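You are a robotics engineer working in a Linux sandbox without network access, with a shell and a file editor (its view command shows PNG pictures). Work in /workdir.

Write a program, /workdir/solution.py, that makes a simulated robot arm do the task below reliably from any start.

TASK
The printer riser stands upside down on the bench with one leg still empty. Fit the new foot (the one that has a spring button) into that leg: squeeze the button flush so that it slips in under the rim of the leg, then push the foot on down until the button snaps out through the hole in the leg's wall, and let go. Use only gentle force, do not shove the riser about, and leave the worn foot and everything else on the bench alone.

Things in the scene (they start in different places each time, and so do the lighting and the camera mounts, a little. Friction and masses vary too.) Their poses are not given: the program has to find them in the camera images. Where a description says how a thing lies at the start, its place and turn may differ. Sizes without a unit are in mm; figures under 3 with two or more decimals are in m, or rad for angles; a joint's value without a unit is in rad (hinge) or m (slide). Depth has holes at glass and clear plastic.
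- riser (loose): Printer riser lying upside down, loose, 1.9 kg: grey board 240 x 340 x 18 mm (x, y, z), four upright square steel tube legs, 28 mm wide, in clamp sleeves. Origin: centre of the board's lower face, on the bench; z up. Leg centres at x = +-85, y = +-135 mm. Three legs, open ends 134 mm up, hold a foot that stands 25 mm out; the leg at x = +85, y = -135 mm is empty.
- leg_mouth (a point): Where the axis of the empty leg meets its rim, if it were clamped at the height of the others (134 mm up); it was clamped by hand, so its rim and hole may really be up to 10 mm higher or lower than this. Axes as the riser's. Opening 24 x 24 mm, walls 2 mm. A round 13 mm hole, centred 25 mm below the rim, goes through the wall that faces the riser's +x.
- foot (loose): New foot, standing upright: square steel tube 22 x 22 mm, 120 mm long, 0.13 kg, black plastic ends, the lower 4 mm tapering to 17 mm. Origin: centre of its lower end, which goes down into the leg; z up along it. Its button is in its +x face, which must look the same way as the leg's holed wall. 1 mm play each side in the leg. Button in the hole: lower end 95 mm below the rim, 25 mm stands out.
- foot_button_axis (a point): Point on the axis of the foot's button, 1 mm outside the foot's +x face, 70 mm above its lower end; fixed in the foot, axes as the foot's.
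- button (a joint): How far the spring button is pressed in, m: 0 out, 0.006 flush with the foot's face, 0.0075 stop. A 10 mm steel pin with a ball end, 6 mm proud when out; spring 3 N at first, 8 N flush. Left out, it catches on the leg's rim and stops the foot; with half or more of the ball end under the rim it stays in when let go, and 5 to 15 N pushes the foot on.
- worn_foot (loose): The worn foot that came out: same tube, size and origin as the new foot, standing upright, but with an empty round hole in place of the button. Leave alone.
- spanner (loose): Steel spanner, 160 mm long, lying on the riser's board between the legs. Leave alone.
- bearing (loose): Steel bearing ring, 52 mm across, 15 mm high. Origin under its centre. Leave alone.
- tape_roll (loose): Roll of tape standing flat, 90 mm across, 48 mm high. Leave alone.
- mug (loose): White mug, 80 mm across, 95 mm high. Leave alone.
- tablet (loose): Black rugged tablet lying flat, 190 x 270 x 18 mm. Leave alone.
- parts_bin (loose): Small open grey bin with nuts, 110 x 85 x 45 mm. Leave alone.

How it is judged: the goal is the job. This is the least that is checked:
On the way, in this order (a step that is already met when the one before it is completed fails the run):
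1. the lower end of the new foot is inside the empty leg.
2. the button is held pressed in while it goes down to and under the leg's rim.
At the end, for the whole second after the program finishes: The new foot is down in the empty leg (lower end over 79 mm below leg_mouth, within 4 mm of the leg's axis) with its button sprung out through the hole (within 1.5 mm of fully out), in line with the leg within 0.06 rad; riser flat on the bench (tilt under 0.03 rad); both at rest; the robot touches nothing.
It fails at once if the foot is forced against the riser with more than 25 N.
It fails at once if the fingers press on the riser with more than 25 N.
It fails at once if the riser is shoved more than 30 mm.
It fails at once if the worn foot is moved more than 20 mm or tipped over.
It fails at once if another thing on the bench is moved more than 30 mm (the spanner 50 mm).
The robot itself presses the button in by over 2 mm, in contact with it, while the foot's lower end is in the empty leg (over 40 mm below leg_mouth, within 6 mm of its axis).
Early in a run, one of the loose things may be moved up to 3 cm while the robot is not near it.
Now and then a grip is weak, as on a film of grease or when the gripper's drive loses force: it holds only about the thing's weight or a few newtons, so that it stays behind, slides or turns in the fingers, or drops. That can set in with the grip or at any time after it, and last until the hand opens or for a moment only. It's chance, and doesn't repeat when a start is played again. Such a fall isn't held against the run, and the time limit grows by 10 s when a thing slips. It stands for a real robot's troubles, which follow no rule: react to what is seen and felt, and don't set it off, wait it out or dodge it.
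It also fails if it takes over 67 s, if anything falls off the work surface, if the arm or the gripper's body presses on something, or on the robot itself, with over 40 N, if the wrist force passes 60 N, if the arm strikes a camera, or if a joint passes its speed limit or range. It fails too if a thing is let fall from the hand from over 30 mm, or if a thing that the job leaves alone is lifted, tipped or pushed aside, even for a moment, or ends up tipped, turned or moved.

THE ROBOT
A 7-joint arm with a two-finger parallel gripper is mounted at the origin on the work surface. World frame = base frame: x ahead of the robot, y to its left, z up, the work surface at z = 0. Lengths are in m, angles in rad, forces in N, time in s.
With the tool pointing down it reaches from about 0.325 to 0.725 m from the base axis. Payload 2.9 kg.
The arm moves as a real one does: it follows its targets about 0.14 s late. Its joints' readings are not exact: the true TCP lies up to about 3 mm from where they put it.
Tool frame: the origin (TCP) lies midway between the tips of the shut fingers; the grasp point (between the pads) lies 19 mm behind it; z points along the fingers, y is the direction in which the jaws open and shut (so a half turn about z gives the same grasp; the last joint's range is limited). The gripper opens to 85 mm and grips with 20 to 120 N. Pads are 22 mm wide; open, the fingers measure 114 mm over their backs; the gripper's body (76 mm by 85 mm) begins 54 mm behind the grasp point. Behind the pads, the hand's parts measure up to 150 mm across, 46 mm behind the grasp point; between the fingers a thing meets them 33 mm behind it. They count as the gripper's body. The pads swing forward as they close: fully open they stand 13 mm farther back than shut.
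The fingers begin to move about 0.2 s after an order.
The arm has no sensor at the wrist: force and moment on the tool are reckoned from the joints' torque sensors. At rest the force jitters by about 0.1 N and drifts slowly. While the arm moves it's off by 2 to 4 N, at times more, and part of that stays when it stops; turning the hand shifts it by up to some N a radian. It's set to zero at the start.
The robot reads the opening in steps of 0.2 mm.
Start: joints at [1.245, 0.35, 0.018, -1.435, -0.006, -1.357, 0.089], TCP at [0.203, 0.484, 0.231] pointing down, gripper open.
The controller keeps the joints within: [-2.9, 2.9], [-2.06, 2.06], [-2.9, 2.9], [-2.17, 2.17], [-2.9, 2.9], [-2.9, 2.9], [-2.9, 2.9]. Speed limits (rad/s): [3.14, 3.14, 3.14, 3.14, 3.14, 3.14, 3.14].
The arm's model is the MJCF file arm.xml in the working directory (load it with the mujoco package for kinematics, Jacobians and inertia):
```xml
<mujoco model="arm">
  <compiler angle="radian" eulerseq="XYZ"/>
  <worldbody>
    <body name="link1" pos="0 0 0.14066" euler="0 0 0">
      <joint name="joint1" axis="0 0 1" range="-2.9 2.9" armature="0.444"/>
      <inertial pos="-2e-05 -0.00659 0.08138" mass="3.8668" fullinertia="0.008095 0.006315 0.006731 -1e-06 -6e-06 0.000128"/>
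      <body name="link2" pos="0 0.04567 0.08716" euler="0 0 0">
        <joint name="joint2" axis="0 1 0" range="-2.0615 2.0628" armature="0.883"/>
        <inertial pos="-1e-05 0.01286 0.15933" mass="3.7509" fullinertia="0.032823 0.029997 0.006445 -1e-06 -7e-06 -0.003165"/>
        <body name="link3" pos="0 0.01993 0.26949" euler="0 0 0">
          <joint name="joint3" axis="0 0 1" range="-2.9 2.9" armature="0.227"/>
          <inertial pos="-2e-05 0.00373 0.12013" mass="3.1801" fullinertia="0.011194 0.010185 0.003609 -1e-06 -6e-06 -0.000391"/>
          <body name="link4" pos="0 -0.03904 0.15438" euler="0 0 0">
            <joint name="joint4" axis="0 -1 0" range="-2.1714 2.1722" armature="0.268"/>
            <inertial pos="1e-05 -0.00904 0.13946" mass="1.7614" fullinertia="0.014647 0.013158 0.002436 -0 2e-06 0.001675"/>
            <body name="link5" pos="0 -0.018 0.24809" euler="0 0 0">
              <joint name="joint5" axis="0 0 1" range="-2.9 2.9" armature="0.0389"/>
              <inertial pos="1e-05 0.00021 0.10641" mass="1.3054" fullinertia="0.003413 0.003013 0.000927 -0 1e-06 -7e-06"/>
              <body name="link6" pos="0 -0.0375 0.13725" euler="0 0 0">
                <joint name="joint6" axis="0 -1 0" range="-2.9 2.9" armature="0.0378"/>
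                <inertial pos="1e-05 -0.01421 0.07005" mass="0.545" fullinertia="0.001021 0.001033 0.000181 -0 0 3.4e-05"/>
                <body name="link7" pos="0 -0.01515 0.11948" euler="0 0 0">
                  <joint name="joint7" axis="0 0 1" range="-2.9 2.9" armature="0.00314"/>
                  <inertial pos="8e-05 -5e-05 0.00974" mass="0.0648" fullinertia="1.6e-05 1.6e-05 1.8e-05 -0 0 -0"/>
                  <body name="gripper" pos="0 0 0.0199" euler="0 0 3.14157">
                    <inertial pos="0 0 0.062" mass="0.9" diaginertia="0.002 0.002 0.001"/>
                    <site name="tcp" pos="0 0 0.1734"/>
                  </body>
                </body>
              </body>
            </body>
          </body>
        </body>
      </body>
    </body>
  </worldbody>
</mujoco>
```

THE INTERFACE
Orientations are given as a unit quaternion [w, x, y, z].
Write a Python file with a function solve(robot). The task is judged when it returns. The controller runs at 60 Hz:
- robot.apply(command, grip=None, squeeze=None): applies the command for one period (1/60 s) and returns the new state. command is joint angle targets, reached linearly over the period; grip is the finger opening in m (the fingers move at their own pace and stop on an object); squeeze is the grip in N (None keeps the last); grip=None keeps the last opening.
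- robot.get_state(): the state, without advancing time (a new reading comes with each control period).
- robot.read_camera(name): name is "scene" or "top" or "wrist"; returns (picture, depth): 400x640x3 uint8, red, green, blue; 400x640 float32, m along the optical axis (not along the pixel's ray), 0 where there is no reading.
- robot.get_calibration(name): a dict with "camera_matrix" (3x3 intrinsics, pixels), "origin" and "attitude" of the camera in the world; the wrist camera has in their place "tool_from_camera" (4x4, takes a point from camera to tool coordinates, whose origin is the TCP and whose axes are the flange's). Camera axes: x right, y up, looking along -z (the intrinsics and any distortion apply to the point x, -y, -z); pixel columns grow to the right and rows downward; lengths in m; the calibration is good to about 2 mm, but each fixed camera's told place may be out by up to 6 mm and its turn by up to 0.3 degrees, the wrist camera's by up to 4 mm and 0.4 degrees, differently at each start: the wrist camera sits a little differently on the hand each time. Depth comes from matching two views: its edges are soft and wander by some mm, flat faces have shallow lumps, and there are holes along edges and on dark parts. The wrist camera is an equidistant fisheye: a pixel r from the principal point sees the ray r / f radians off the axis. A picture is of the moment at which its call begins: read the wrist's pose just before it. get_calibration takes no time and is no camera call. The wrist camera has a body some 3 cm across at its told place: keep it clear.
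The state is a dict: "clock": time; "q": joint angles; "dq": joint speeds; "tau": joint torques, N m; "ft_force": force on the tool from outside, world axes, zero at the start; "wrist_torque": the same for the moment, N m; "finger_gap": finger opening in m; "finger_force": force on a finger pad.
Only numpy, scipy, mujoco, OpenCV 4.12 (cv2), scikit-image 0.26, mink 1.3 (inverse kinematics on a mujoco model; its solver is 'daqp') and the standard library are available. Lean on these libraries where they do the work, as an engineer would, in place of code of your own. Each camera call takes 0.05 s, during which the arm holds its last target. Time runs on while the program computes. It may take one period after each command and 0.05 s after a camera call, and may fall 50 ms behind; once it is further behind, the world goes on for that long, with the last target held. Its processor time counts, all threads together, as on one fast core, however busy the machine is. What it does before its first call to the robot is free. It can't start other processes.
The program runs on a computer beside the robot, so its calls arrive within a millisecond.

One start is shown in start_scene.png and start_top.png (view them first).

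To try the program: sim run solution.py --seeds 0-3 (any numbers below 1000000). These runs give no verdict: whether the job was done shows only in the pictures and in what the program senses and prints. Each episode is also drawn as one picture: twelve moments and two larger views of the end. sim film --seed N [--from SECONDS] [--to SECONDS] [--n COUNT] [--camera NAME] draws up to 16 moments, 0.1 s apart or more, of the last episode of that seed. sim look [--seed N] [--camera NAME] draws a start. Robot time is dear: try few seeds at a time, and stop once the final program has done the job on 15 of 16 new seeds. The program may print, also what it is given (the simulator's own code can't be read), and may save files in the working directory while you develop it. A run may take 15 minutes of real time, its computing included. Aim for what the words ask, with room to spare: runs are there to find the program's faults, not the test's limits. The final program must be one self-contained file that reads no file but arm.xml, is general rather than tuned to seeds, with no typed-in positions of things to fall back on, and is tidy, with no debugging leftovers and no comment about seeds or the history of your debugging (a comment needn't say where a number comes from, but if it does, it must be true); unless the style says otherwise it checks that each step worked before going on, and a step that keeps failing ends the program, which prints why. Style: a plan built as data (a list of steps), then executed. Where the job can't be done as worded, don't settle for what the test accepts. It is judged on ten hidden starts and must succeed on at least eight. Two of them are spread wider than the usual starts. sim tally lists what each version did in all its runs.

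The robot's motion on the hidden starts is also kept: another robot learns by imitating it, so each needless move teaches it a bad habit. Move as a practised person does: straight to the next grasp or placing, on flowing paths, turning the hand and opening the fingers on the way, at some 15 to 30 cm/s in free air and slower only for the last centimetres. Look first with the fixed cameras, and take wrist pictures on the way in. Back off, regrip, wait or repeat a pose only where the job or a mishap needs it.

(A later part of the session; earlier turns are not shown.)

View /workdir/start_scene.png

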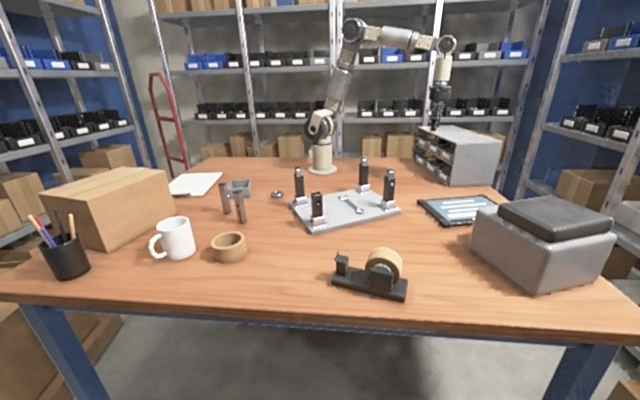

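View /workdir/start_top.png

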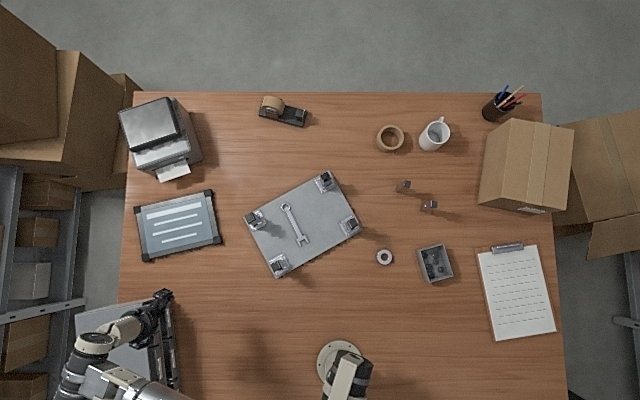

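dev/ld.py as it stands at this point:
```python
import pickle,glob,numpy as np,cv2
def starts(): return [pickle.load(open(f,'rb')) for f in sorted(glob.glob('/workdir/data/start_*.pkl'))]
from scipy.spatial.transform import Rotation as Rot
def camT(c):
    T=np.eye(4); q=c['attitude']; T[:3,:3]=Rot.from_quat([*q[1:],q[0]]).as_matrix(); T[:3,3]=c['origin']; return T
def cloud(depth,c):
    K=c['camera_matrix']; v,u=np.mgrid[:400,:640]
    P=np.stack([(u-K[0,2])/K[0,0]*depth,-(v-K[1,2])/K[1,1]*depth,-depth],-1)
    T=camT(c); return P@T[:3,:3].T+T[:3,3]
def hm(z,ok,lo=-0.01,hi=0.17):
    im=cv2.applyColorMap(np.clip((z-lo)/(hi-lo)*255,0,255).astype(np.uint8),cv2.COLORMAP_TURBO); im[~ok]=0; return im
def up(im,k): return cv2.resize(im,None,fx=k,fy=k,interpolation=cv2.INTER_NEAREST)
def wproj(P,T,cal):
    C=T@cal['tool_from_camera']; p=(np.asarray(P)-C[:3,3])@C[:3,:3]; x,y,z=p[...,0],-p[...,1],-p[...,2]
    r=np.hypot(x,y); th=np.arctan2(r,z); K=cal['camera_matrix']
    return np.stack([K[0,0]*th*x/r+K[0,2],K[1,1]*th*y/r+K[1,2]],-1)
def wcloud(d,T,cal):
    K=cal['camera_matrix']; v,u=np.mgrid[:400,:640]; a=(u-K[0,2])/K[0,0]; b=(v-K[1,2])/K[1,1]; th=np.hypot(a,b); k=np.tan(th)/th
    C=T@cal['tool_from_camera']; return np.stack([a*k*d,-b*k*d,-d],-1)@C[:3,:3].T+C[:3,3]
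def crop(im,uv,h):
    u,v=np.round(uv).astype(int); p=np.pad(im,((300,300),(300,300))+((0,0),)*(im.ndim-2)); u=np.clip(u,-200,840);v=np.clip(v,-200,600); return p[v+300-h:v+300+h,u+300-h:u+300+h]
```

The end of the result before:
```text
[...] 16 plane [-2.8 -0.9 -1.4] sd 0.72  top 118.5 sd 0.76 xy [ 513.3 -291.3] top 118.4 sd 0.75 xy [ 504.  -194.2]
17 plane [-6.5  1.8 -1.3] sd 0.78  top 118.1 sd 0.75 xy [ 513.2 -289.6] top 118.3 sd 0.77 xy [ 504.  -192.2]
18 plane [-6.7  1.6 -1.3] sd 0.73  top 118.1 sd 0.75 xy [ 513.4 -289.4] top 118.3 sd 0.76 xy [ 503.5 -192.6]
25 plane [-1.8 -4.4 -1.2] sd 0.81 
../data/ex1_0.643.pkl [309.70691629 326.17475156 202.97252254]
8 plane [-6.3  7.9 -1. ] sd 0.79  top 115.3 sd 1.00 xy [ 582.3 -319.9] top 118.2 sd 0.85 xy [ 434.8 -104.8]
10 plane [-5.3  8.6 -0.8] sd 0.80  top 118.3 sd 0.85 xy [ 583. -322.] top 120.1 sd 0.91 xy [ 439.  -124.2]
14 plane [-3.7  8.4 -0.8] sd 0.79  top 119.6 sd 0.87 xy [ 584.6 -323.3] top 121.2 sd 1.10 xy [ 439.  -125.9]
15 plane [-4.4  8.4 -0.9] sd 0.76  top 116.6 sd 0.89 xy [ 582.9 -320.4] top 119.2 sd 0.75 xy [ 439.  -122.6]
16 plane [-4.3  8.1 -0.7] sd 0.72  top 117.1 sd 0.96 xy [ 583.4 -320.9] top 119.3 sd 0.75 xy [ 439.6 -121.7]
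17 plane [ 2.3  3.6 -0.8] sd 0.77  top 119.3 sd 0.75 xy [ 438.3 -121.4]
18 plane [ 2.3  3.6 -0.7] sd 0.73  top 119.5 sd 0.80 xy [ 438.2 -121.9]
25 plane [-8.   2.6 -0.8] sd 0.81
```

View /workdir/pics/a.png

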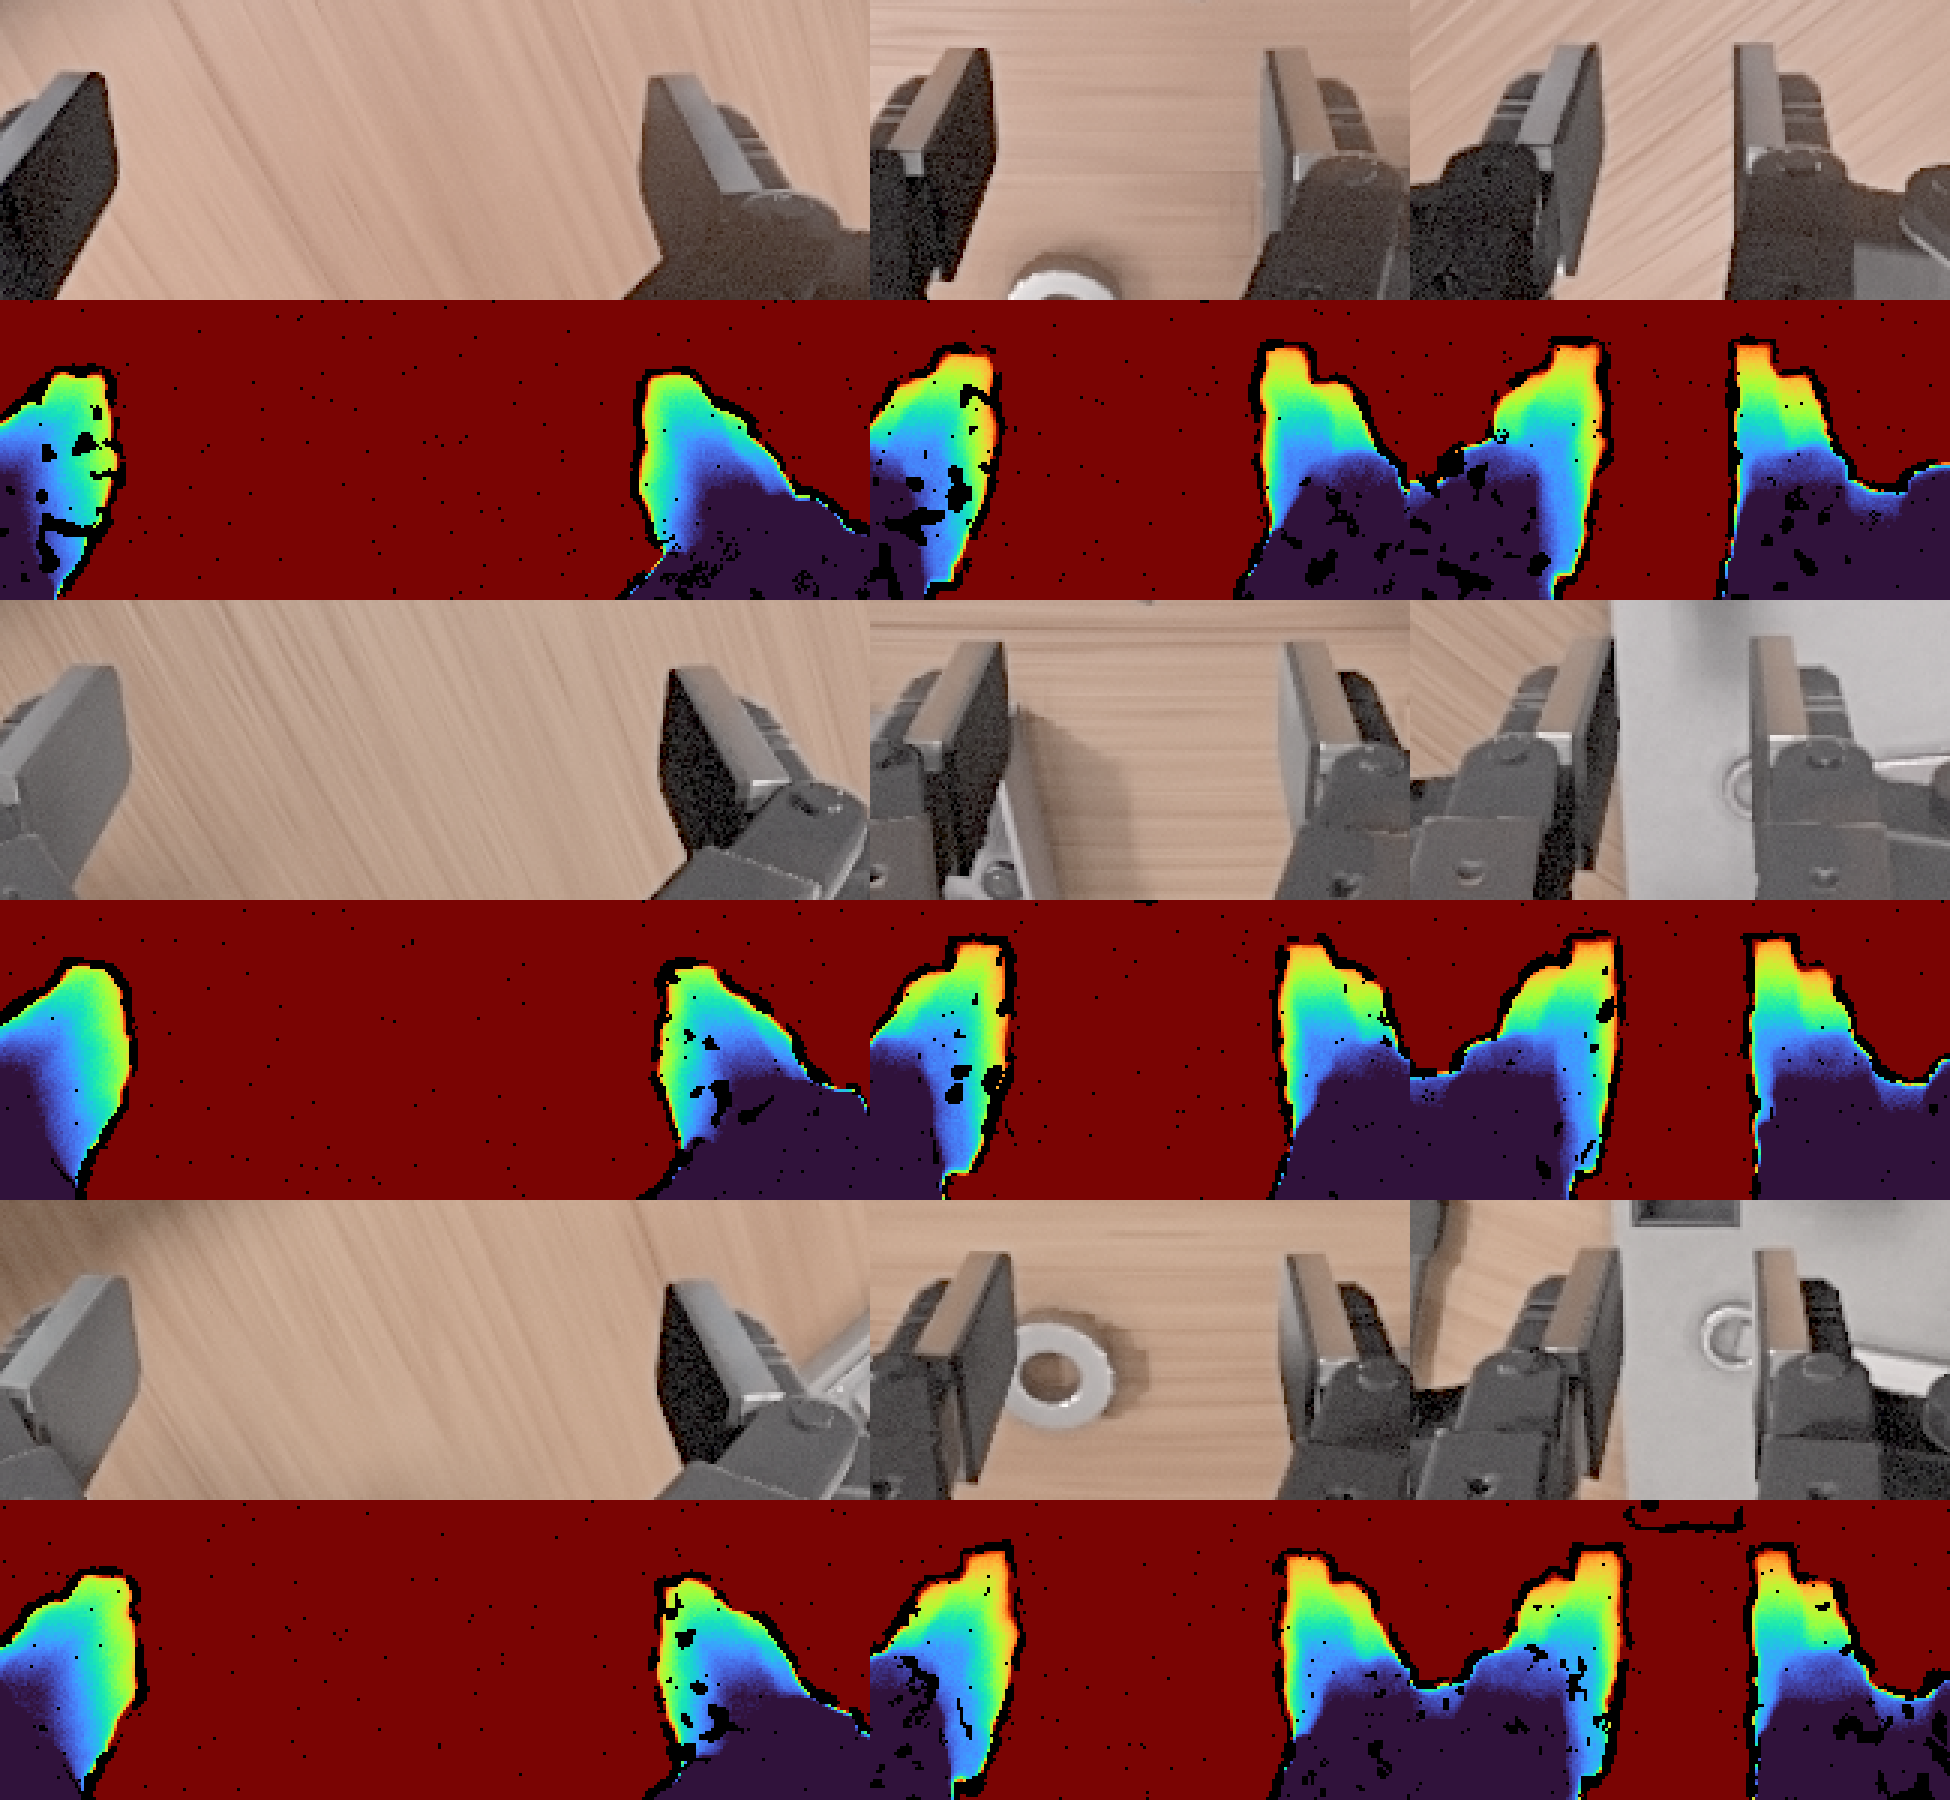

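```bash
cd /workdir/dev; cat > vis.py <<'E'
import numpy as np, cv2
from scipy.spatial.transform import Rotation as Rot
class Lens:
    def __init__(s,K):
        s.f,s.c=K[0,0],K[:2,2]
        v,u=np.mgrid[:400,:640]; a,b=(u-s.c[0])/s.f,(v-s.c[1])/s.f; th=np.hypot(a,b); k=np.tan(th)/th
        s.rays=np.stack([a*k,-b*k,-np.ones_like(a)],-1).astype(np.float32)
    def project(s,P,C):
        p=(P-C[:3,3])@C[:3,:3]; r=np.hypot(p[...,0],p[...,1])+1e-12
        return p[...,:2]*[1,-1]*(s.f*np.arctan2(r,-p[...,2])/r)[...,None]+s.c
def sample(img,uv):
    sh=uv.shape[:-1]; m=uv.reshape(sh[0],-1,2).astype(np.float32)
    return cv2.remap(img,m,None,cv2.INTER_LINEAR,borderMode=cv2.BORDER_REPLICATE).reshape(*sh,-1)
def along(seg,n=8):
    t=np.linspace(.15,.85,n)[:,None]; return seg[...,:1,:]*(1-t)+seg[...,1:,:]*t
def normals(uv):
    t=uv[...,-1,:]-uv[...,0,:]; return (t[...,::-1]*[1,-1]/np.linalg.norm(t,axis=-1,keepdims=True))[...,None,:]
def profiles(img,uv,offs):
    n=normals(uv); p=sample(img,uv[:,None]+n[:,None]*offs[None,:,None,None]+.6*n[:,None])-sample(img,uv[:,None]+n[:,None]*offs[None,:,None,None]-.6*n[:,None])
    return np.linalg.norm(p.mean(2),axis=-1)
def best_shift(img,uv,reach):
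    g=np.arange(-reach,reach+.1,1.); sh=np.stack(np.meshgrid(g,g),-1).reshape(-1,2)
    n=normals(uv); P=uv[None]+sh[:,None,None]
    sc=np.sqrt(np.linalg.norm((sample(img,P+.8*n)-sample(img,P-.8*n)).mean(2),axis=-1)).mean(1)
    return sh[sc.argmax()],sc.max()
def fit(img,model,x,sig,shift=0,reaches=(2.5,1.5,1.5)):
    x0=np.array(x,float); x=x0.copy(); sig=np.array(sig,float)
    for it,reach in enumerate(reaches):
        uv=model(x); n=normals(uv); base=uv+(shift if it==0 else 0)
        offs=np.arange(-reach,reach+.01,.125); g=profiles(img,base,offs)
        w=np.maximum(g-.7*g.max(1,keepdims=True),0)+1e-9
        r=(w@offs)/w.sum(1)+((base-uv)*n).sum(-1).mean(1); st=g.max(1)
        J=np.stack([((model(x+1e-2*sig*e)-uv)*n).sum(-1).mean(1)*1e2 for e in np.eye(len(x))],1)
        w0=np.minimum(st/15,1)/.3; W=w0
        for _ in range(4):
            d=np.linalg.lstsq(np.vstack([J*W[:,None],np.eye(len(x))]),np.r_[r*W,(x0-x)/sig],rcond=None)[0]
            e=r-J@d; W=w0/np.sqrt(1+(e/.4)**2)
        x=x+d*sig
    return x,e,st
def tipz(gap): return np.sqrt(.05749**2-(gap/2-.0057)**2)-.05721
def pad_edges(gap,th=.0075):
    z=tipz(gap); E=[]
    for s in (-1,1):
        y=s*gap/2; o=y+s*th
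        E+=[[(.011,y,z),(.011,o,z)],[(.011,y,z),(0,y,z)],[(0,y,z),(-.011,y,z)],[(-.011,y,z),(-.011,y,z-.012)],[(-.011,y,z-.012),(-.011,y,z-.024)],[(.011,o,z),(.011,o,z-.01)]]
    return np.array(E)
def nudge(C,x):
    D=C.copy(); D[:3,3]+=x[:3]; D[:3,:3]=Rot.from_rotvec(x[3:6]).as_matrix()@C[:3,:3]; return D
def draw(rgb,uvs,box,k=5):
    u0,v0,u1,v1=[int(b) for b in box]; p=np.pad(rgb,((200,200),(200,200),(0,0)))
    im=cv2.resize((255*(p[v0+200:v1+200,u0+200:u1+200,::-1]/255.)**.7).astype(np.uint8),None,fx=k,fy=k,interpolation=cv2.INTER_CUBIC)
    for u,v in np.reshape(uvs,(-1,2)): cv2.circle(im,(int((u-u0+.5)*k),int((v-v0+.5)*k)),1,(0,255,0),-1)
    return im
E
cat > t3.py <<'E'
from ld import *
from vis import *
import glob
np.set_printoptions(suppress=True,linewidth=200)
ims=[]
def cal(rgb,gap,c):
    L=Lens(c['camera_matrix']); C=c['tool_from_camera']; P=along(pad_edges(gap)); img=rgb.astype(np.float32)
    m=lambda x:L.project(P,nudge(C,x))
    sh,sc=best_shift(img,m(np.zeros(6)),10)
    x,e,st=fit(img,m,np.zeros(6),[.003]*3+[.004]*3,sh)
    tip=np.linalg.inv(nudge(C,x))[:,3]; 
    print(gap,(C@tip*1e3)[:3].round(2),(x[3:]*1e3).round(1),e.round(1),st.round())
    ims.append(draw(rgb,m(x),(200,235,440,325),4))
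for s in starts(): cal(s['wrist'][0],s['state']['finger_gap'],s['wrist_cal'])
for fn in sorted(glob.glob('../data/ex1_*')):
    D=pickle.load(open(fn,'rb')); print(fn)
    for i in (0,4,6,9,15,17,26): p=D['pics'][i]; cal(p['rgb'],p['st']['finger_gap'],D['cal'])
ims=ims[:6]+ims[13:17]
cv2.imwrite('../pics/a.png',np.vstack([np.hstack(ims[i:i+2]) for i in range(0,10,2)]))
E
python t3.py
```

View /workdir/pics/a.png

```text
0.085338 [-2.53  1.27 -1.59] [ 0.2  1.4 -0.1] [ 1.4  0.1  0.  -1.2 -1.2  0.1 -0.5 -0.5 -0.1  1.2  1.3  0.1] [ 14. 126. 120. 133. 130.  36.  66.  47.  36.  58.  70.  27.]
0.085338 [-0.52  0.18 -2.11] [ 0.3  1.  -0.4] [ 0.5  0.2  0.1 -1.5 -1.5 -0.1 -0.1 -0.2  0.   1.3  1.4 -0. ] [ 55.  59.  56.  46.  38.  27.  51. 150. 144. 155. 114.  41.]
0.085338 [-3.24  0.72  0.26] [ 2.5  1.4 -3.5] [ 1.   0.2  0.2 -1.2 -1.3 -0.1 -1.1 -0.3  0.1  1.   1.  -0.9] [ 10.  73.  65.  83.  78.  34.  39. 131. 126. 167. 116.  19.]
0.085338 [-2.24 -2.61 -1.15] [-1.   1.4  0.3] [ 0.4  0.2  0.  -1.4 -1.4 -0.  -0.1 -0.5  0.   1.1  1.2 -0.1] [133. 156. 141. 118. 123.  55.  56. 107. 101. 120.  73.  41.]
0.085338 [0.12 0.01 2.46] [-1.1  0.5  1.5] [ 0.7  0.5 -0.1 -1.4 -1.4  0.1 -0.1 -0.3 -0.1  1.3  1.3  0.1] [126. 153. 136. 160. 163.  84. 108.  91.  85.  89.  30.  44.]
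0.085338 [2.45 0.94 1.37] [ 1.9  0.  -3.5] [ 0.4  0.5  0.1 -1.3 -1.2 -0.1 -0.6  0.  -0.1  1.3  1.4 -0.1] [ 12. 118. 134. 159. 129.  49.  57.  60.  28.  22.  28.  46.]
0.085338 [-0.76  1.24 -3.35] [-0.6  1.4  0.5] [ 0.9  0.3 -0.1 -1.4 -1.5  0.  -0.3 -0.4 -0.1  1.1  1.   0.1] [112. 146. 126. 132. 142.  75.  93.  75.  59.  65.  54.  50.]
0.085338 [-0.69 -1.02 -1.6 ] [ 0.2  1.2 -0.5] [ 0.7  0.3  0.  -1.4 -1.4 -0.1 -0.1 -0.4  0.2  1.3  1.3 -0.5] [ 58.  60.  61.  74.  89.  29.  54. 149. 120. 156.  74.  48.]
0.085338 [-1.6  -1.34 -1.3 ] [ 0.9  1.1 -2.7] [ 0.5  0.5  0.1 -1.4 -1.5 -0.2 -0.2 -0.  -0.   1.2  1.1 -0.3] [ 99. 134. 125. 101. 106.  61. 132. 159. 163. 143.  85.  99.]
0.085338 [-0.4   1.61 -1.12] [ 1.3  0.8 -2. ] [ 1.1  0.2  0.1 -1.3 -1.3 -0.1 -1.  -0.1 -0.1  1.   1.1 -0.1] [ 13. 107. 117. 112. 132.  31.  34.  36.  22.  36.  58.  16.]
0.085338 [-3.   -2.42  1.34] [-0.7  1.3  0. ] [ 0.9  0.3  0.  -1.4 -1.4 -0.  -0.1 -0.4  0.   1.1  1.1 -0.1] [ 99. 152. 132. 125. 141.  51. 127. 113. 150. 151.  74.  69.]
0.085338 [-3.97  1.13  1.04] [ 1.3  1.3 -1.4] [ 0.4  0.3  0.2 -1.4 -1.4 -0.2 -0.2 -0.1 -0.   1.3  1.3 -0.1] [130. 202. 146. 144.  98.  68.  99. 111.  99. 136.  91.  79.]
../data/ex1_0.480.pkl
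0.085338 [-2.24 -2.61 -1.18] [-1.   1.4  0.3] [ 0.3  0.2 -0.  -1.4 -1.4 -0.  -0.1 -0.5  0.   1.1  1.1 -0. ] [130. 157. 140. 117. 121.  55.  57. 105. 101. 120.  72.  42.]
0.044946 [-2.26 -2.66 -1.38] [-1.6  1.1  0.7] [ 0.   0.1 -0.1 -1.3 -1.3  0.6  0.  -0.1 -0.1  0.6  0.5 -1. ] [146. 150. 106. 147. 169.  86.  49. 100. 106. 130. 116.  58.]
0.044946 [-2.36 -2.69 -1.17] [-1.5  1.1  0.7] [ 0.   0.  -0.1 -1.3 -1.3  0.6  0.  -0.1 -0.   0.9  0.5 -0.8] [119. 143.  87. 141. 148.  41.  44.  84.  66.  43.  65.  37.]
0.044946 [-2.29 -2.69 -1.32] [-0.4  1.  -0. ] [ 0.1  0.1 -0.1 -1.2 -1.2  0.5  0.1  1.3  0.1  0.1 -0.  -1. ] [115. 143. 104. 135. 129.  44.  37.  25.   9.  18.  15.  25.]
0.044946 [-2.44 -2.82 -0.98] [ 0.6  0.9 -0.1] [ 0.1  0.1 -0.1 -1.2 -1.1  0.6  0.2  0.3  0.2  0.9 -1.  -0.5] [145. 173. 117. 175. 174.  67.  38.  31.  33.  23.  24.  36.]
0.044946 [-2.31 -2.59 -1.27] [-1.5  1.   0.9] [ 0.  -0.  -0.  -1.3 -1.4  0.4  0.  -0.1 -0.   0.5  0.3 -1. ] [132. 117.  91. 111.  52.  73.  66. 108. 122. 174. 131.  67.]
0.021977999999999998 [-1.82 -2.52 -2.27] [-0.6  0.9  0.7] [ 0.4  0.1 -0.2 -1.2 -1.2  0.9  0.5  0.1  0.2  0.1 -0.  -1.4] [ 67. 123. 102. 121. 144.  41.  83. 159. 204. 207. 222.  39.]
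../data/ex1_0.595.pkl
0.085338 [-0.48  0.19 -2.13] [ 0.6  1.  -0.9] [ 0.6  0.2  0.1 -1.4 -1.5 -0.1 -0.2 -0.2  0.   1.3  1.4 -0. ] [ 54.  59.  55.  46.  41.  28.  50. 146. 143. 158. 116.  40.]
0.044946 [-0.7   0.18 -2.06] [-0.7  0.8  1.2] [ 0.1  0.1 -0.1 -1.2 -1.3  0.2  0.  -0.1  0.   0.8  0.8 -0.8] [ 57.  55.  35.  36.  35.  36.  53. 112. 218. 181. 152.  45.]
0.044946 [-0.63  0.16 -2.23] [-0.7  0.9  0.8] [ 0.   0.1 -0.2 -1.3 -1.3  0.3  0.  -0.   0.   0.8  0.9 -0.7] [ 55. 116.  80.  90.  79.  37.  41. 102. 189. 166. 145.  21.]
0.044946 [ 1.16  0.12 -2.56] [ 0.7  0.5 -2.4] [ 0.   0.3 -0.1 -0.3 -0.2  1.5 -1.4 -0.6 -0.1  0.1  0.2  0.9] [ 14. 132. 130. 134. 144.  12.  28.  54.  53.  21.  11.  15.]
0.044946 [-0.66  0.09 -2.13] [-0.8  1.   1.5] [ 0.1  0.2 -0.3 -1.4 -1.2  0.5  0.1 -0.2  0.2  0.8  1.  -0.4] [ 64. 136.  40.  78.  78.  37.  42.  15.  39.  29.  41.  40.]
0.044946 [-0.77  0.04 -1.91] [-0.9  1.   1.9] [ 0.1  0.2 -0.2 -1.3 -1.3  0.4  0.1 -0.4  0.3  1.1  1.  -0.4] [116. 180. 131. 159. 163.  74.  79.  39.  54.  44.  19.  47.]
0.021977999999999998 [-0.5   0.09 -2.66] [-1.1  0.6  3. ] [ 0.3 -0.2  0.1 -0.9 -0.9  1.2  0.4 -0.1  0.1  0.6  0.3 -1. ] [ 18. 158. 165. 114.  96.  18.  57.  76. 124.  94. 127.  47.]
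../data/ex1_0.607.pkl
0.085338 [-3.19  0.71  0.29] [ 2.4  1.4 -3.4] [ 0.6  0.2  0.1 -1.2 -1.3 -0.1 -1.1 -0.2  0.1  0.9  1.  -1.1] [  9.  74.  66.  85.  79.  32.  38. 129. 124. 168. 120.  21.]
0.044946 [-3.46  0.66 -0.32] [ 0.5  1.2 -2.2] [-0.1  0.2 -0.2 -1.2 -1.2  0.6 -0.1  0.2 -0.4  0.4  0.3 -1.1] [ 75. 176. 117. 182. 163.  47.  85. 131. 215. 196. 185.  59.]
0.044946 [-3.53  0.63 -0.16] [ 0.4  1.2 -2.2] [-0.1  0.2 -0.2 -1.2 -1.2  0.5 -0.1  0.2 -0.4  0.4  0.3 -1. ] [ 76. 138. 108. 169. 147.  48.  37.  39.  66.  47.  67.  24.]
0.044946 [-3.3   0.76 -0.69] [ 1.9  1.1 -2.5] [-0.1  0.2 -0.1 -1.2 -1.2  0.6 -0.   1.3  0.1  0.  -0.  -1.3] [ 75. 116.  90. 138. 128.  40.  43.  37.  19.  22.  57.  31.]
0.044946 [-3.2   0.68 -0.91] [ 0.5  1.3 -2.3] [-0.1  0.3 -0.2 -1.2 -1.2  1.  -0.1  1.3 -0.5  0.3  0.2 -1.2] [ 96.  96.  97. 138. 103.  38.  69.  32.  70. 133. 132.  42.]
0.044946 [-3.35  0.58 -0.61] [ 0.3  1.3 -1.9] [-0.1  0.3 -0.2 -1.1 -1.2  0.9 -0.1  0.1 -0.3  0.6  0.5 -1. ] [ 92. 117. 127. 167. 166.  51.  86.  62.  79.  88.  92.  54.]
0.021977999999999998 [-2.84  0.83 -2.06] [ 1.7  1.1 -1.5] [ 0.   0.2 -0.4 -1.1 -1.2  1.1  0.   0.8  1.2  1.2 -0.2 -1.4] [ 57. 129. 155. 129. 121.  55.  48.  93.  82.  75. 127.  39.]
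../data/ex1_0.643.pkl
0.085338 [-2.55  1.25 -1.54] [ 0.2  1.4 -0.2] [ 1.4  0.1  0.  -1.2 -1.2  0.1 -0.5 -0.4 -0.1  1.3  1.4  0.1] [ 14. 126. 121. 131. 130.  38.  66.  47.  36.  57.  73.  26.]
0.044946 [-2.85  1.29 -2.01] [-0.5  1.2  2.2] [ 0.1 -0.1  0.1 -1.3 -1.2  0.7  0.  -0.1  0.1  0.5  0.7 -0.6] [ 65. 145. 154. 150. 171.  83.  62.  37.  29.  50.  59.  31.]
0.044946 [-2.81  1.31 -2.03] [-0.1  1.2  1.5] [ 0.  -0.1  0.1 -1.2 -1.1  0.8 -0.  -0.2  0.1  0.6  0.9 -0.7] [ 46. 119. 128. 128. 155.  42.  50.  32.  47.  72.  84.  22.]
0.044946 [-2.33  1.51 -3.12] [-1.1  1.2  1.4] [ 0.1 -0.1  0.1 -1.3 -1.2  0.9 -0.  -0.6 -0.3  0.1  0.4  0.4] [ 64. 139. 143. 144. 172.  57.  68. 137. 125. 111. 104.  46.]
0.044946 [-2.86  1.33 -2.22] [-0.9  1.2  2.7] [ 0.1 -0.1  0.1 -1.3 -1.2  0.7  0.1 -0.1  0.   0.6  0.8 -1.1] [ 44. 155. 148. 144. 177.  27. 102.  72.  37.  46.  47.  48.]
0.044946 [-2.85  1.39 -2.06] [-0.6  1.3  2. ] [ 0.  -0.  -0.  -1.3 -1.3  0.5  0.  -0.1  0.1  0.6  0.9 -1. ] [ 76.  82. 104. 103. 116.  72.  68. 148.  73. 139. 151.  34.]
0.021977999999999998 [-2.14  1.36 -3.58] [-0.7  1.1  2.4] [ 0.3 -0.  -0.  -0.8 -0.9  1.3  0.2 -0.1  0.1  0.5  0.5 -1.4] [ 56. 155. 128. 114. 114.  51.  69. 142. 177.  94. 148.  71.]
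```

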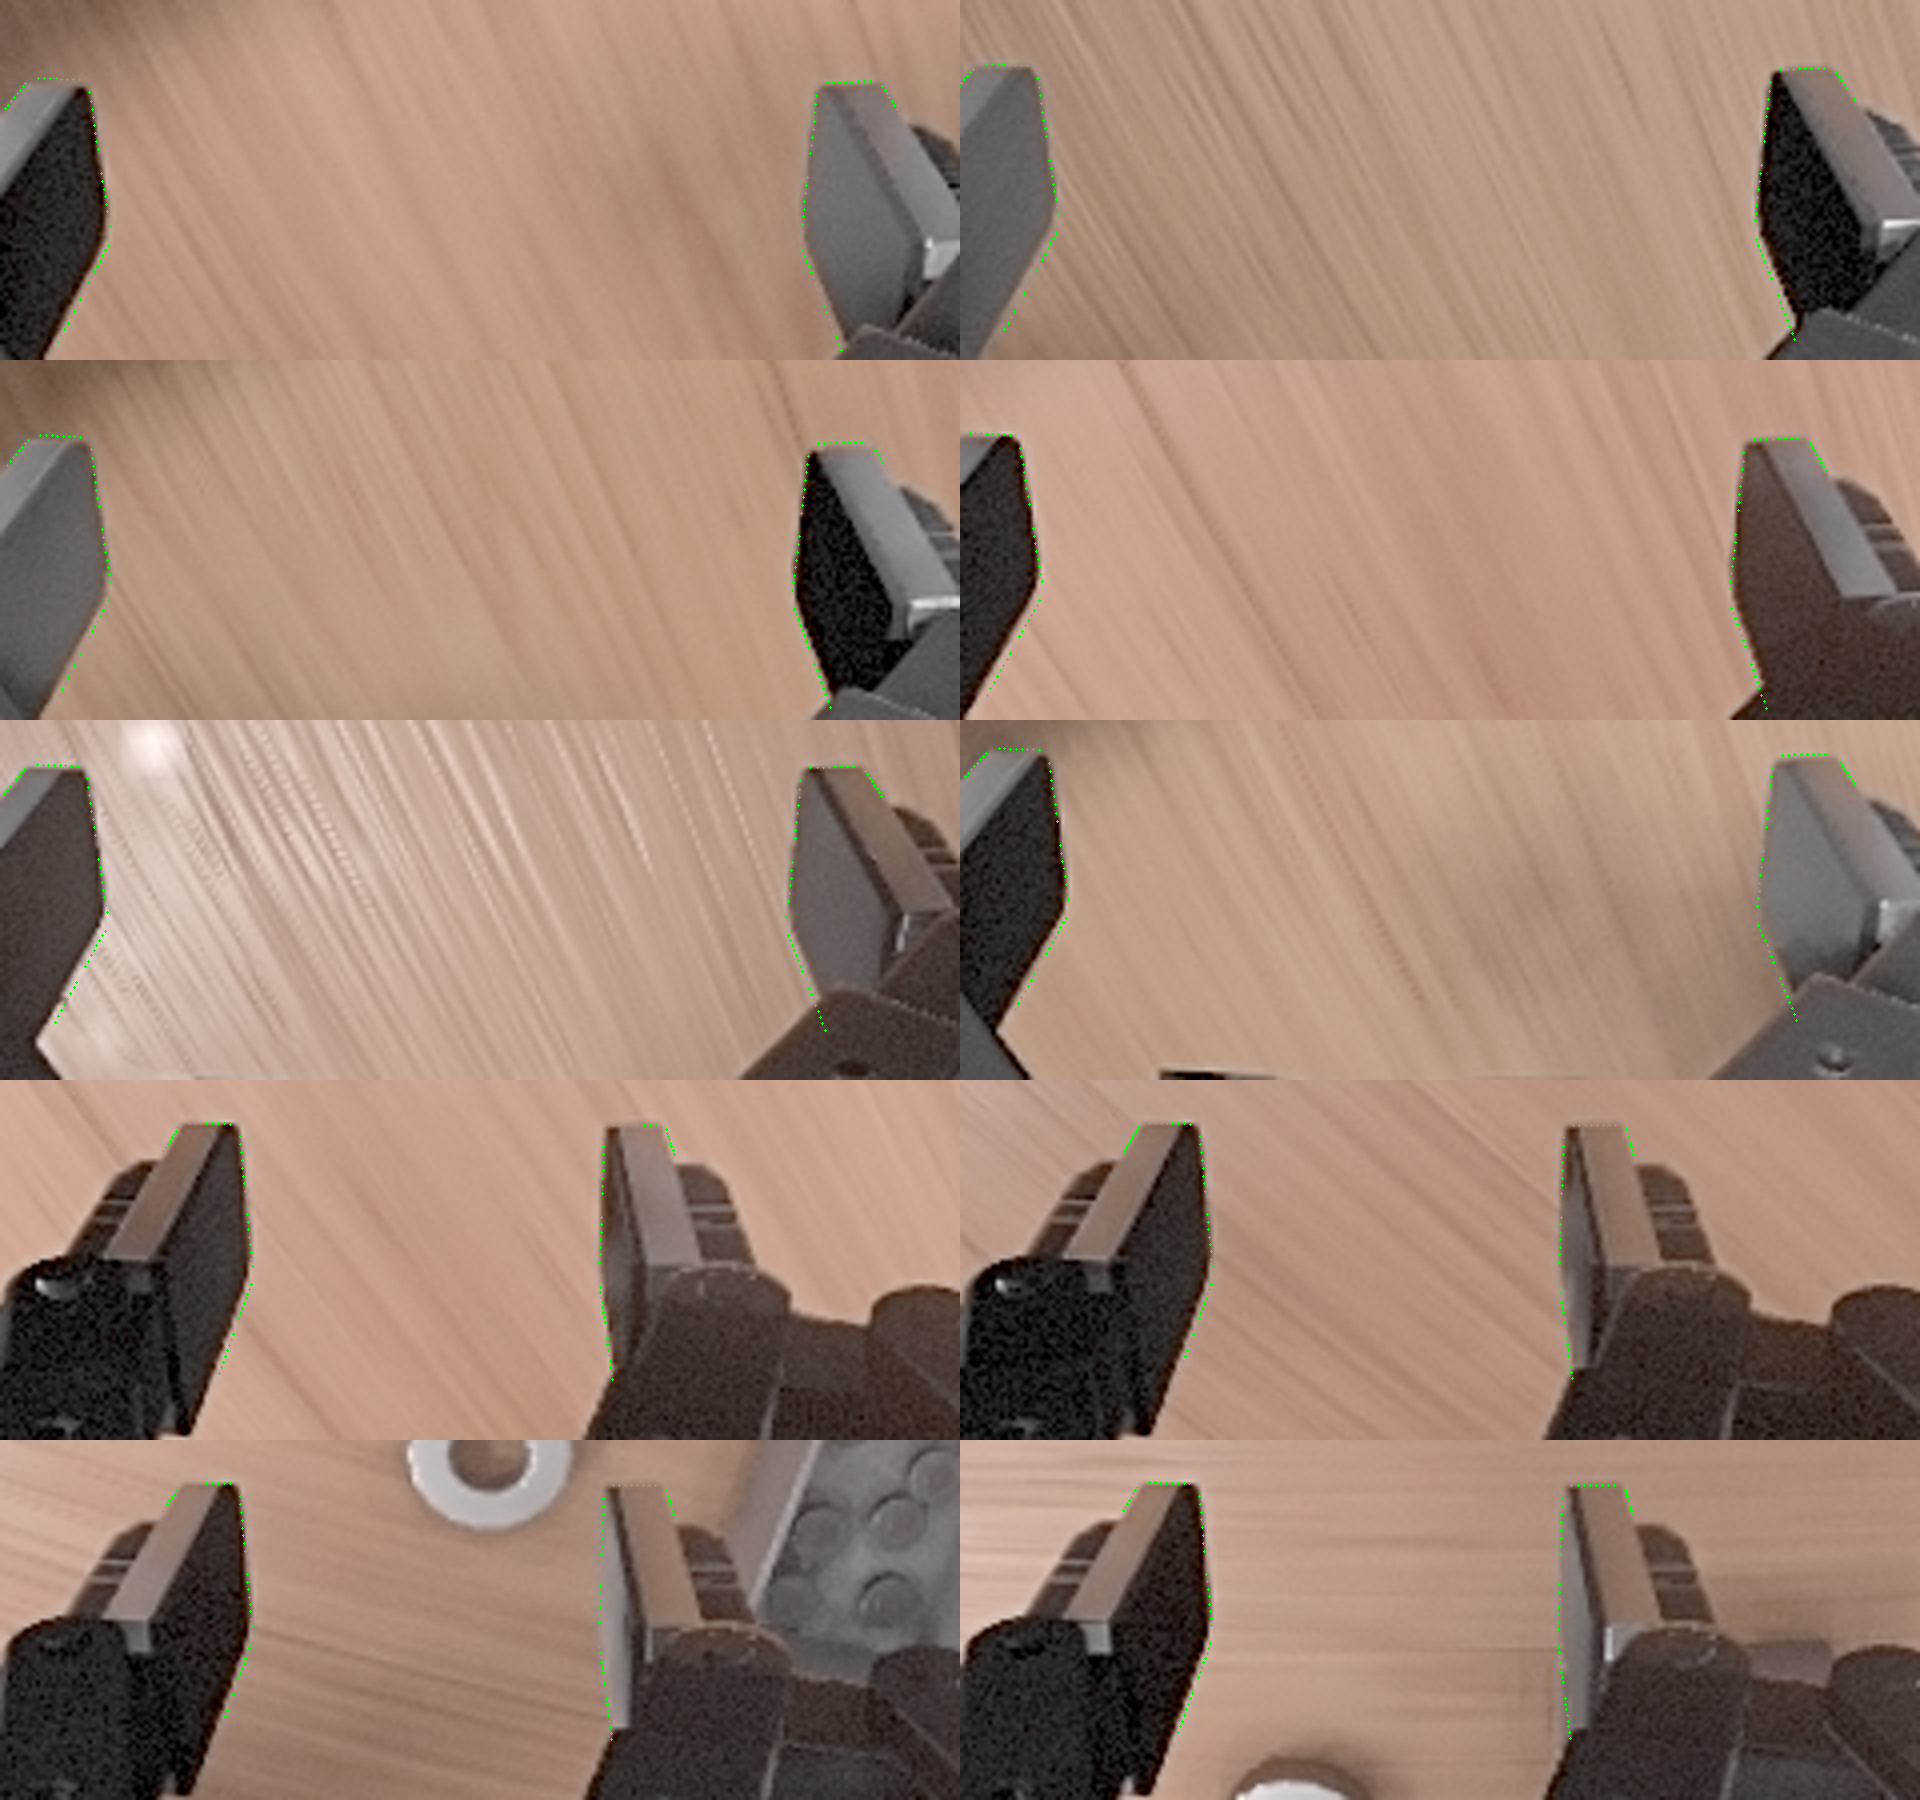

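```bash
cd /workdir/dev; cat > t4.py <<'E'
from ld import *
from vis import *
import glob
from scipy.optimize import least_squares
np.set_printoptions(suppress=True,linewidth=200)
def edges(gap,xf,th,dy,dz,xn):
    z=tipz(gap); E=[]
    for s in (-1,1):
        y=s*(gap/2+dy); o=y+s*th; t=z+dz
        E+=[[(xn,y+s*.001,z),(xn,o,z)],[(.01,y,t),(0,y,t)],[(0,y,t),(-.01,y,t)],[(xf,y,z-.001),(xf,y,z-.010)],[(xf,y,z-.010),(xf,y,z-.018)],[(xn,o,z),(xn,o,z-.009)]]
    return np.array(E)
runs=[]
for fn in sorted(glob.glob('../data/ex1_*')):
    D=pickle.load(open(fn,'rb')); runs.append((D['cal'],[(p['rgb'],p['st']['finger_gap'],p['d']) for p in [D['pics'][i] for i in (0,4,5,6,7,15,17,25,26)]]))
L=Lens(runs[0][0]['camera_matrix']); C=runs[0][0]['tool_from_camera']
shape=np.array([-.0095,.0075,0,0,.011])
for it in range(3):
    obs=[]
    for k,(c,ps) in enumerate(runs):
        for rgb,gap,d in ps:
            P=along(edges(gap,*shape)); img=rgb.astype(np.float32); m=lambda x:L.project(P,nudge(C,x))
            x,e,st=fit(img,m,np.zeros(6),[.003]*3+[.004]*3,best_shift(img,m(np.zeros(6)),10)[0]); uv=m(x)
            obs.append((k,gap,uv+normals(uv)*e[:,None,None],normals(uv),np.minimum(st/40,1)*(3 if gap>.08 else 1)))
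    def res(v):
        r=[((L.project(along(edges(g,*v[:4],.011)),nudge(C,v[4+6*k:10+6*k]))-uv)*n).sum(-1).mean(1)*w for k,g,uv,n,w in obs]
        return np.concatenate(r+[v[4:].reshape(-1,6)[:,3:].ravel()/.02])
    s=least_squares(res,np.r_[shape[:4],np.zeros(24)],loss='soft_l1',f_scale=.2,x_scale=1e-3); shape[:4]=s.x[:4]
    print(shape*1e3,np.std(s.fun)); print((s.x[4:].reshape(-1,6)*1e3).round(2))
def dchk(d,gap,Cc):
    W=(L.rays*d[...,None])@Cc[:3,:3].T+Cc[:3,3]; z=tipz(gap)
    m=(d>0)&(abs(abs(W[...,1])-gap/2-.004)<.002)&(W[...,2]<z-.006)&(W[...,2]>z-.028)&(abs(W[...,0]-.011)<.003)
    return np.median(W[m][:,0])*1e3
def cal(rgb,gap,d):
    P=along(edges(gap,*shape)); img=rgb.astype(np.float32); m=lambda x:L.project(P,nudge(C,x))
    x,e,st=fit(img,m,np.zeros(6),[.003]*3+[.004]*3,best_shift(img,m(np.zeros(6)),10)[0])
    print(round(gap,3),(C@np.linalg.inv(nudge(C,x))[:,3]*1e3)[:3].round(2),(x[3:]*1e3).round(1),e.round(1),'side x %.2f'%dchk(d,gap,nudge(C,x)))
for s in starts(): cal(s['wrist'][0],s['state']['finger_gap'],s['wrist'][1])
for c,ps in runs:
    print()
    for p in ps: cal(*p)
E
python t4.py
```

```text
[-10.31195377   6.70961486   0.16545321   2.5071311   11.        ] 0.2990369011712934
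[[ 0.94  2.55  2.26 -2.33  5.21  2.06]
 [-1.52  0.2   3.17  0.72 10.33  2.98]
 [ 2.65 -0.87  1.11  0.28  3.03 -4.05]
 [ 0.89 -1.57  2.5  -3.48 10.38  1.64]]
[-10.40844832   6.61726087   0.15515985   2.74895143  11.        ] 0.3055775739141188
[[ 0.94  2.93  2.78 -0.4   3.65  3.81]
 [-1.8   0.26  3.42  0.93 11.25  3.36]
 [ 2.44 -0.59  1.41  2.1   3.37 -3.38]
 [ 0.88 -1.44  2.83 -2.79  9.52  2.24]]
[-10.40334523   6.61752095   0.15430076   2.73330334  11.        ] 0.308531641387509
[[ 0.93  2.93  2.78 -0.37  3.69  3.87]
 [-1.8   0.25  3.4   0.88 11.26  3.31]
 [ 2.45 -0.56  1.4   2.26  3.31 -3.27]
 [ 0.9  -1.46  2.84 -2.88  9.37  2.24]]
0.085 [-2.    1.19 -3.54] [-1.7  0.9  2.6] [ 0.2  0.   0.   0.1  0.1 -0.4 -0.1 -0.2 -0.  -0.1  0.1  0.7] side x 11.16
0.085 [ 0.42  0.1  -4.19] [-0.4  0.7  2.2] [ 0.2  0.   0.  -0.1 -0.1  0.1  0.1  0.   0.1 -0.1  0.   0. ] side x 11.07
0.085 [-2.81  0.65 -1.64] [ 2.2  0.9 -2.8] [-0.   0.   0.1  0.1 -0.  -0.6 -0.1 -0.   0.1 -0.1  0.  -0.1] side x 11.52
0.085 [-1.42 -2.73 -3.05] [-1.4  0.5  2.3] [ 0.1  0.  -0.  -0.1  0.   0.1  0.1 -0.   0.1 -0.1 -0.2  0.5] side x 11.56
0.085 [ 0.84 -0.    0.62] [-1.5 -0.   2.5] [ 0.4  0.2  0.  -0.1 -0.  -0.  -0.1 -0.2 -0.1  0.   0.1  0.4] side x 11.37
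0.085 [ 3.03  0.94 -0.74] [ 1.3 -0.6 -2.5] [ 0.1  0.2 -0.   0.  -0.  -0.4 -0.1  0.  -0.2 -0.1 -0.   0.3] side x 11.11
0.085 [-0.52  0.81 -4.39] [-1.4  0.9  2.6] [ 0.3  0.2 -0.1  0.1 -0.  -0.3 -0.  -0.1 -0.   0.1  0.1 -0.3] side x 11.98
0.085 [ 0.05 -1.09 -3.41] [-1.   0.5  2.4] [ 0.3  0.2 -0.  -0.   0.  -0.2  0.1 -0.   0.2  0.  -0.  -0.1] side x 11.29
0.085 [-0.73 -1.38 -3.34] [ 1.3  0.7 -1.9] [ 0.2  0.2  0.1 -0.3 -0.1 -0.   0.   0.1 -0.  -0.  -0.   0. ] side x 11.49
0.085 [ 0.07  1.6  -3.17] [ 1.3 -0.1 -1.8] [-0.1  0.  -0.   0.1  0.1 -0.6 -0.1  0.1 -0.  -0.2 -0.1  0.6] side x 11.26
0.085 [-2.22 -2.54 -0.66] [-1.2  0.5  2.3] [ 0.4  0.1  0.  -0.2  0.   0.   0.1 -0.1  0.1 -0.1 -0.2  0.4] side x 11.34
0.085 [-3.04  1.11 -1.01] [ 1.6  1.2 -0.9] [ 0.2  0.1  0.1 -0.1 -0.3  0.1 -0.  -0.1  0.  -0.1  0.   0.1] side x 11.05

0.085 [-1.42 -2.73 -3.05] [-1.3  0.6  2.2] [ 0.1  0.  -0.  -0.1  0.   0.2  0.1 -0.   0.1 -0.1 -0.2  0.5] side x 11.68
0.045 [-1.54 -2.71 -2.82] [-2.4  0.6  1.6] [ 0.1 -0.1 -0.1 -0.1  0.1  0.2  0.2  0.1 -0.1 -0.  -0.1  0.2] side x 11.67
0.045 [-1.57 -2.71 -2.77] [-2.5  0.6  1.6] [ 0.1 -0.1 -0.1 -0.1  0.   0.2  0.2  0.  -0.1 -0.  -0.   0.2] side x 11.75
0.045 [-1.56 -2.7  -2.81] [-2.5  0.6  1.8] [ 0.1 -0.1 -0.1 -0.1  0.   0.3  0.1 -0.  -0.2  0.3 -0.1  0.2] side x 11.75
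0.045 [-1.47 -2.68 -2.98] [-3.5  0.8  2.5] [ 0.1 -0.  -0.1 -0.1 -0.   0.2  0.1 -0.1 -0.3  1.4  0.6  0. ] side x 11.63
0.045 [-1.5  -2.71 -2.95] [-2.6  0.5  1.7] [ 0.1 -0.1 -0.2 -0.1  0.1  0.2  0.3  0.6 -0.3  0.  -1.4  0.1] side x 11.82
0.045 [-1.54 -2.68 -2.86] [-1.3  0.6  0.9] [ 0.2 -0.1  0.1 -0.1 -0.   0.1  0.1  0.1 -0.1 -0.  -0.1  0.1] side x 11.72
0.022 [-1.46 -2.68 -2.93] [-0.5  0.9  1. ] [ 0.7  0.1 -0.1 -0.2 -0.1  0.1  0.3  0.2  0.2  0.1  0.  -0.4] side x 11.63
0.022 [-1.54 -2.68 -2.87] [-0.7  0.9  1.1] [ 0.6  0.1 -0.1 -0.3 -0.1  0.1  0.4  0.2  0.2  0.1  0.  -0.4] side x 11.63

0.085 [ 0.44  0.11 -4.2 ] [-0.4  0.6  1.9] [ 0.2  0.1  0.  -0.1 -0.1  0.   0.1  0.1  0.  -0.2  0.   0.1] side x 11.06
0.045 [ 0.14  0.14 -3.85] [-0.7  0.6  1.1] [ 0.2  0.1 -0.   0.  -0.1 -0.1  0.  -0.1 -0.1  0.1  0.   0.1] side x 11.31
0.045 [ 0.09  0.15 -3.73] [-0.9  0.4  1.3] [ 0.1  0.1 -0.1  0.   0.  -0.1  0.  -0.  -0.1  0.1 -0.   0.1] side x 11.39
0.045 [ 0.24  0.12 -4.07] [-0.8  0.7  0.3] [ 0.2  0.2 -0.2 -0.1 -0.1  0.1  0.  -0.1 -0.1  0.1 -0.   0.2] side x 11.24
0.045 [ 0.21  0.03 -3.84] [-1.1  0.8  1.6] [ 0.2  0.2 -0.2 -0.2 -0.1  0.2  0.7 -0.2  0.1  0.1  0.1  0.4] side x 11.34
0.045 [ 0.33  0.12 -4.24] [-0.8  0.6 -0. ] [ 0.2  0.2 -0.3 -0.3 -0.1  0.4  0.2  1.4 -0.1 -0.1 -0.   0.3] side x 11.26
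0.045 [ 0.26  0.05 -4.02] [-1.2  0.8  1.1] [ 0.3  0.2 -0.2 -0.3 -0.2  0.2  0.1 -0.6 -0.   0.2  0.   0.3] side x 11.23
0.022 [-0.05  0.08 -3.42] [-1.5  0.4  2. ] [ 0.4 -0.2  0.2 -0.2 -0.1  0.4  0.2 -0.2 -0.   0.2  0.1  0.1] side x 11.58
0.022 [-0.11  0.08 -3.48] [-2.   0.5  2. ] [ 0.4 -0.4  0.1 -0.1 -0.2  0.3  0.4 -0.3 -0.1  0.1  0.1  0.2] side x 11.41

0.085 [-2.82  0.64 -1.62] [ 2.2  0.9 -2.5] [-0.   0.   0.1  0.1 -0.  -0.7  0.   0.   0.2 -0.1  0.  -0.2] side x 11.49
0.045 [-2.98  0.58 -1.35] [ 1.1  0.5 -2.6] [-0.  -0.   0.1 -0.1  0.1  0.  -0.1  0.5 -0.3 -0.  -0.2  0.2] side x 11.72
0.045 [-3.04  0.55 -1.2 ] [ 0.9  0.5 -2.5] [-0.  -0.   0.1 -0.1  0.2  0.  -0.1  0.5 -0.2 -0.1 -0.2  0.3] side x 11.78
0.045 [-3.06  0.53 -1.1 ] [ 1.1  0.5 -2.5] [-0.  -0.   0.1 -0.1  0.1 -0.  -0.1  0.7 -0.2 -0.1 -0.2  0.3] side x 11.77
0.045 [-3.14  0.52 -1.  ] [ 1.1  0.6 -2.7] [-0.  -0.   0.1 -0.1  0.1 -0.  -0.1  1.3 -0.2 -0.2 -0.2  0.5] side x 11.82
0.045 [-2.91  0.56 -1.58] [ 0.3  0.6 -2.4] [-0.1 -0.  -0.1 -0.1  0.1  0.2 -0.1  1.4 -0.3  0.  -0.2  0.2] side x 11.52
0.045 [-2.83  0.55 -1.77] [ 0.5  0.7 -2.5] [-0.1  0.  -0.2 -0.   0.   0.2 -0.   0.3 -0.3 -0.  -0.1  0.2] side x 11.50
0.022 [-2.58  0.73 -2.51] [ 1.6  1.1 -1.1] [ 0.1  0.2 -0.3 -0.5 -0.4  0.3  0.1  0.9  1.1  1.3 -0.6 -0.2] side x 11.18
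0.022 [-2.53  0.72 -2.65] [ 1.9  1.1 -1.5] [ 0.1  0.2 -0.3 -0.4 -0.4  0.3  0.1  0.7  1.1  1.3 -0.5 -0.3] side x 11.07

0.085 [-1.99  1.2  -3.56] [-1.8  0.9  2.9] [ 0.2  0.1  0.   0.1  0.  -0.5 -0.1 -0.1 -0.1 -0.1  0.1  0.6] side x 11.19
0.045 [-2.2   1.23 -3.47] [-0.7  0.8  1.3] [ 0.1 -0.2  0.1 -0.1  0.   0.2  0.1  0.   0.  -0.2 -0.1  0.5] side x 11.26
0.045 [-2.21  1.24 -3.47] [-0.4  0.8  1.2] [ 0.1 -0.2  0.1 -0.2  0.   0.2  0.1 -0.   0.1 -0.1 -0.1  0.2] side x 11.32
0.045 [-2.15  1.26 -3.51] [-0.5  0.8  1. ] [ 0.1 -0.2  0.1 -0.1  0.   0.2  0.1 -0.1  0.1 -0.1 -0.1  0.3] side x 11.35
0.045 [-2.14  1.26 -3.53] [-0.9  0.9  1.7] [ 0.1 -0.2  0.  -0.1  0.   0.2  0.1 -0.   0.  -0.1  0.1  0.2] side x 11.35
0.045 [-2.24  1.24 -3.66] [-0.8  0.9  2. ] [ 0.1 -0.2  0.1 -0.2 -0.   0.2  0.1  0.1 -0.   0.   0.1 -0. ] side x 11.40
0.045 [-2.12  1.3  -3.65] [-0.2  1.   1.7] [ 0.2 -0.1  0.1 -0.2 -0.1  0.1  0.1 -0.1  0.2 -0.1  0.1  0. ] side x 11.32
0.022 [-2.27  1.26 -3.05] [-0.7  1.   2. ] [ 0.4 -0.3  0.2 -0.3 -0.2  0.3  0.3  0.1 -0.   0.1  0.4 -0.1] side x 11.47
0.022 [-2.07  1.25 -3.65] [-1.1  1.   2.2] [ 0.2 -0.2 -0.1 -0.1 -0.1  0.5  0.4  0.   0.1 -0.   0.4 -0.1] side x 11.13
```

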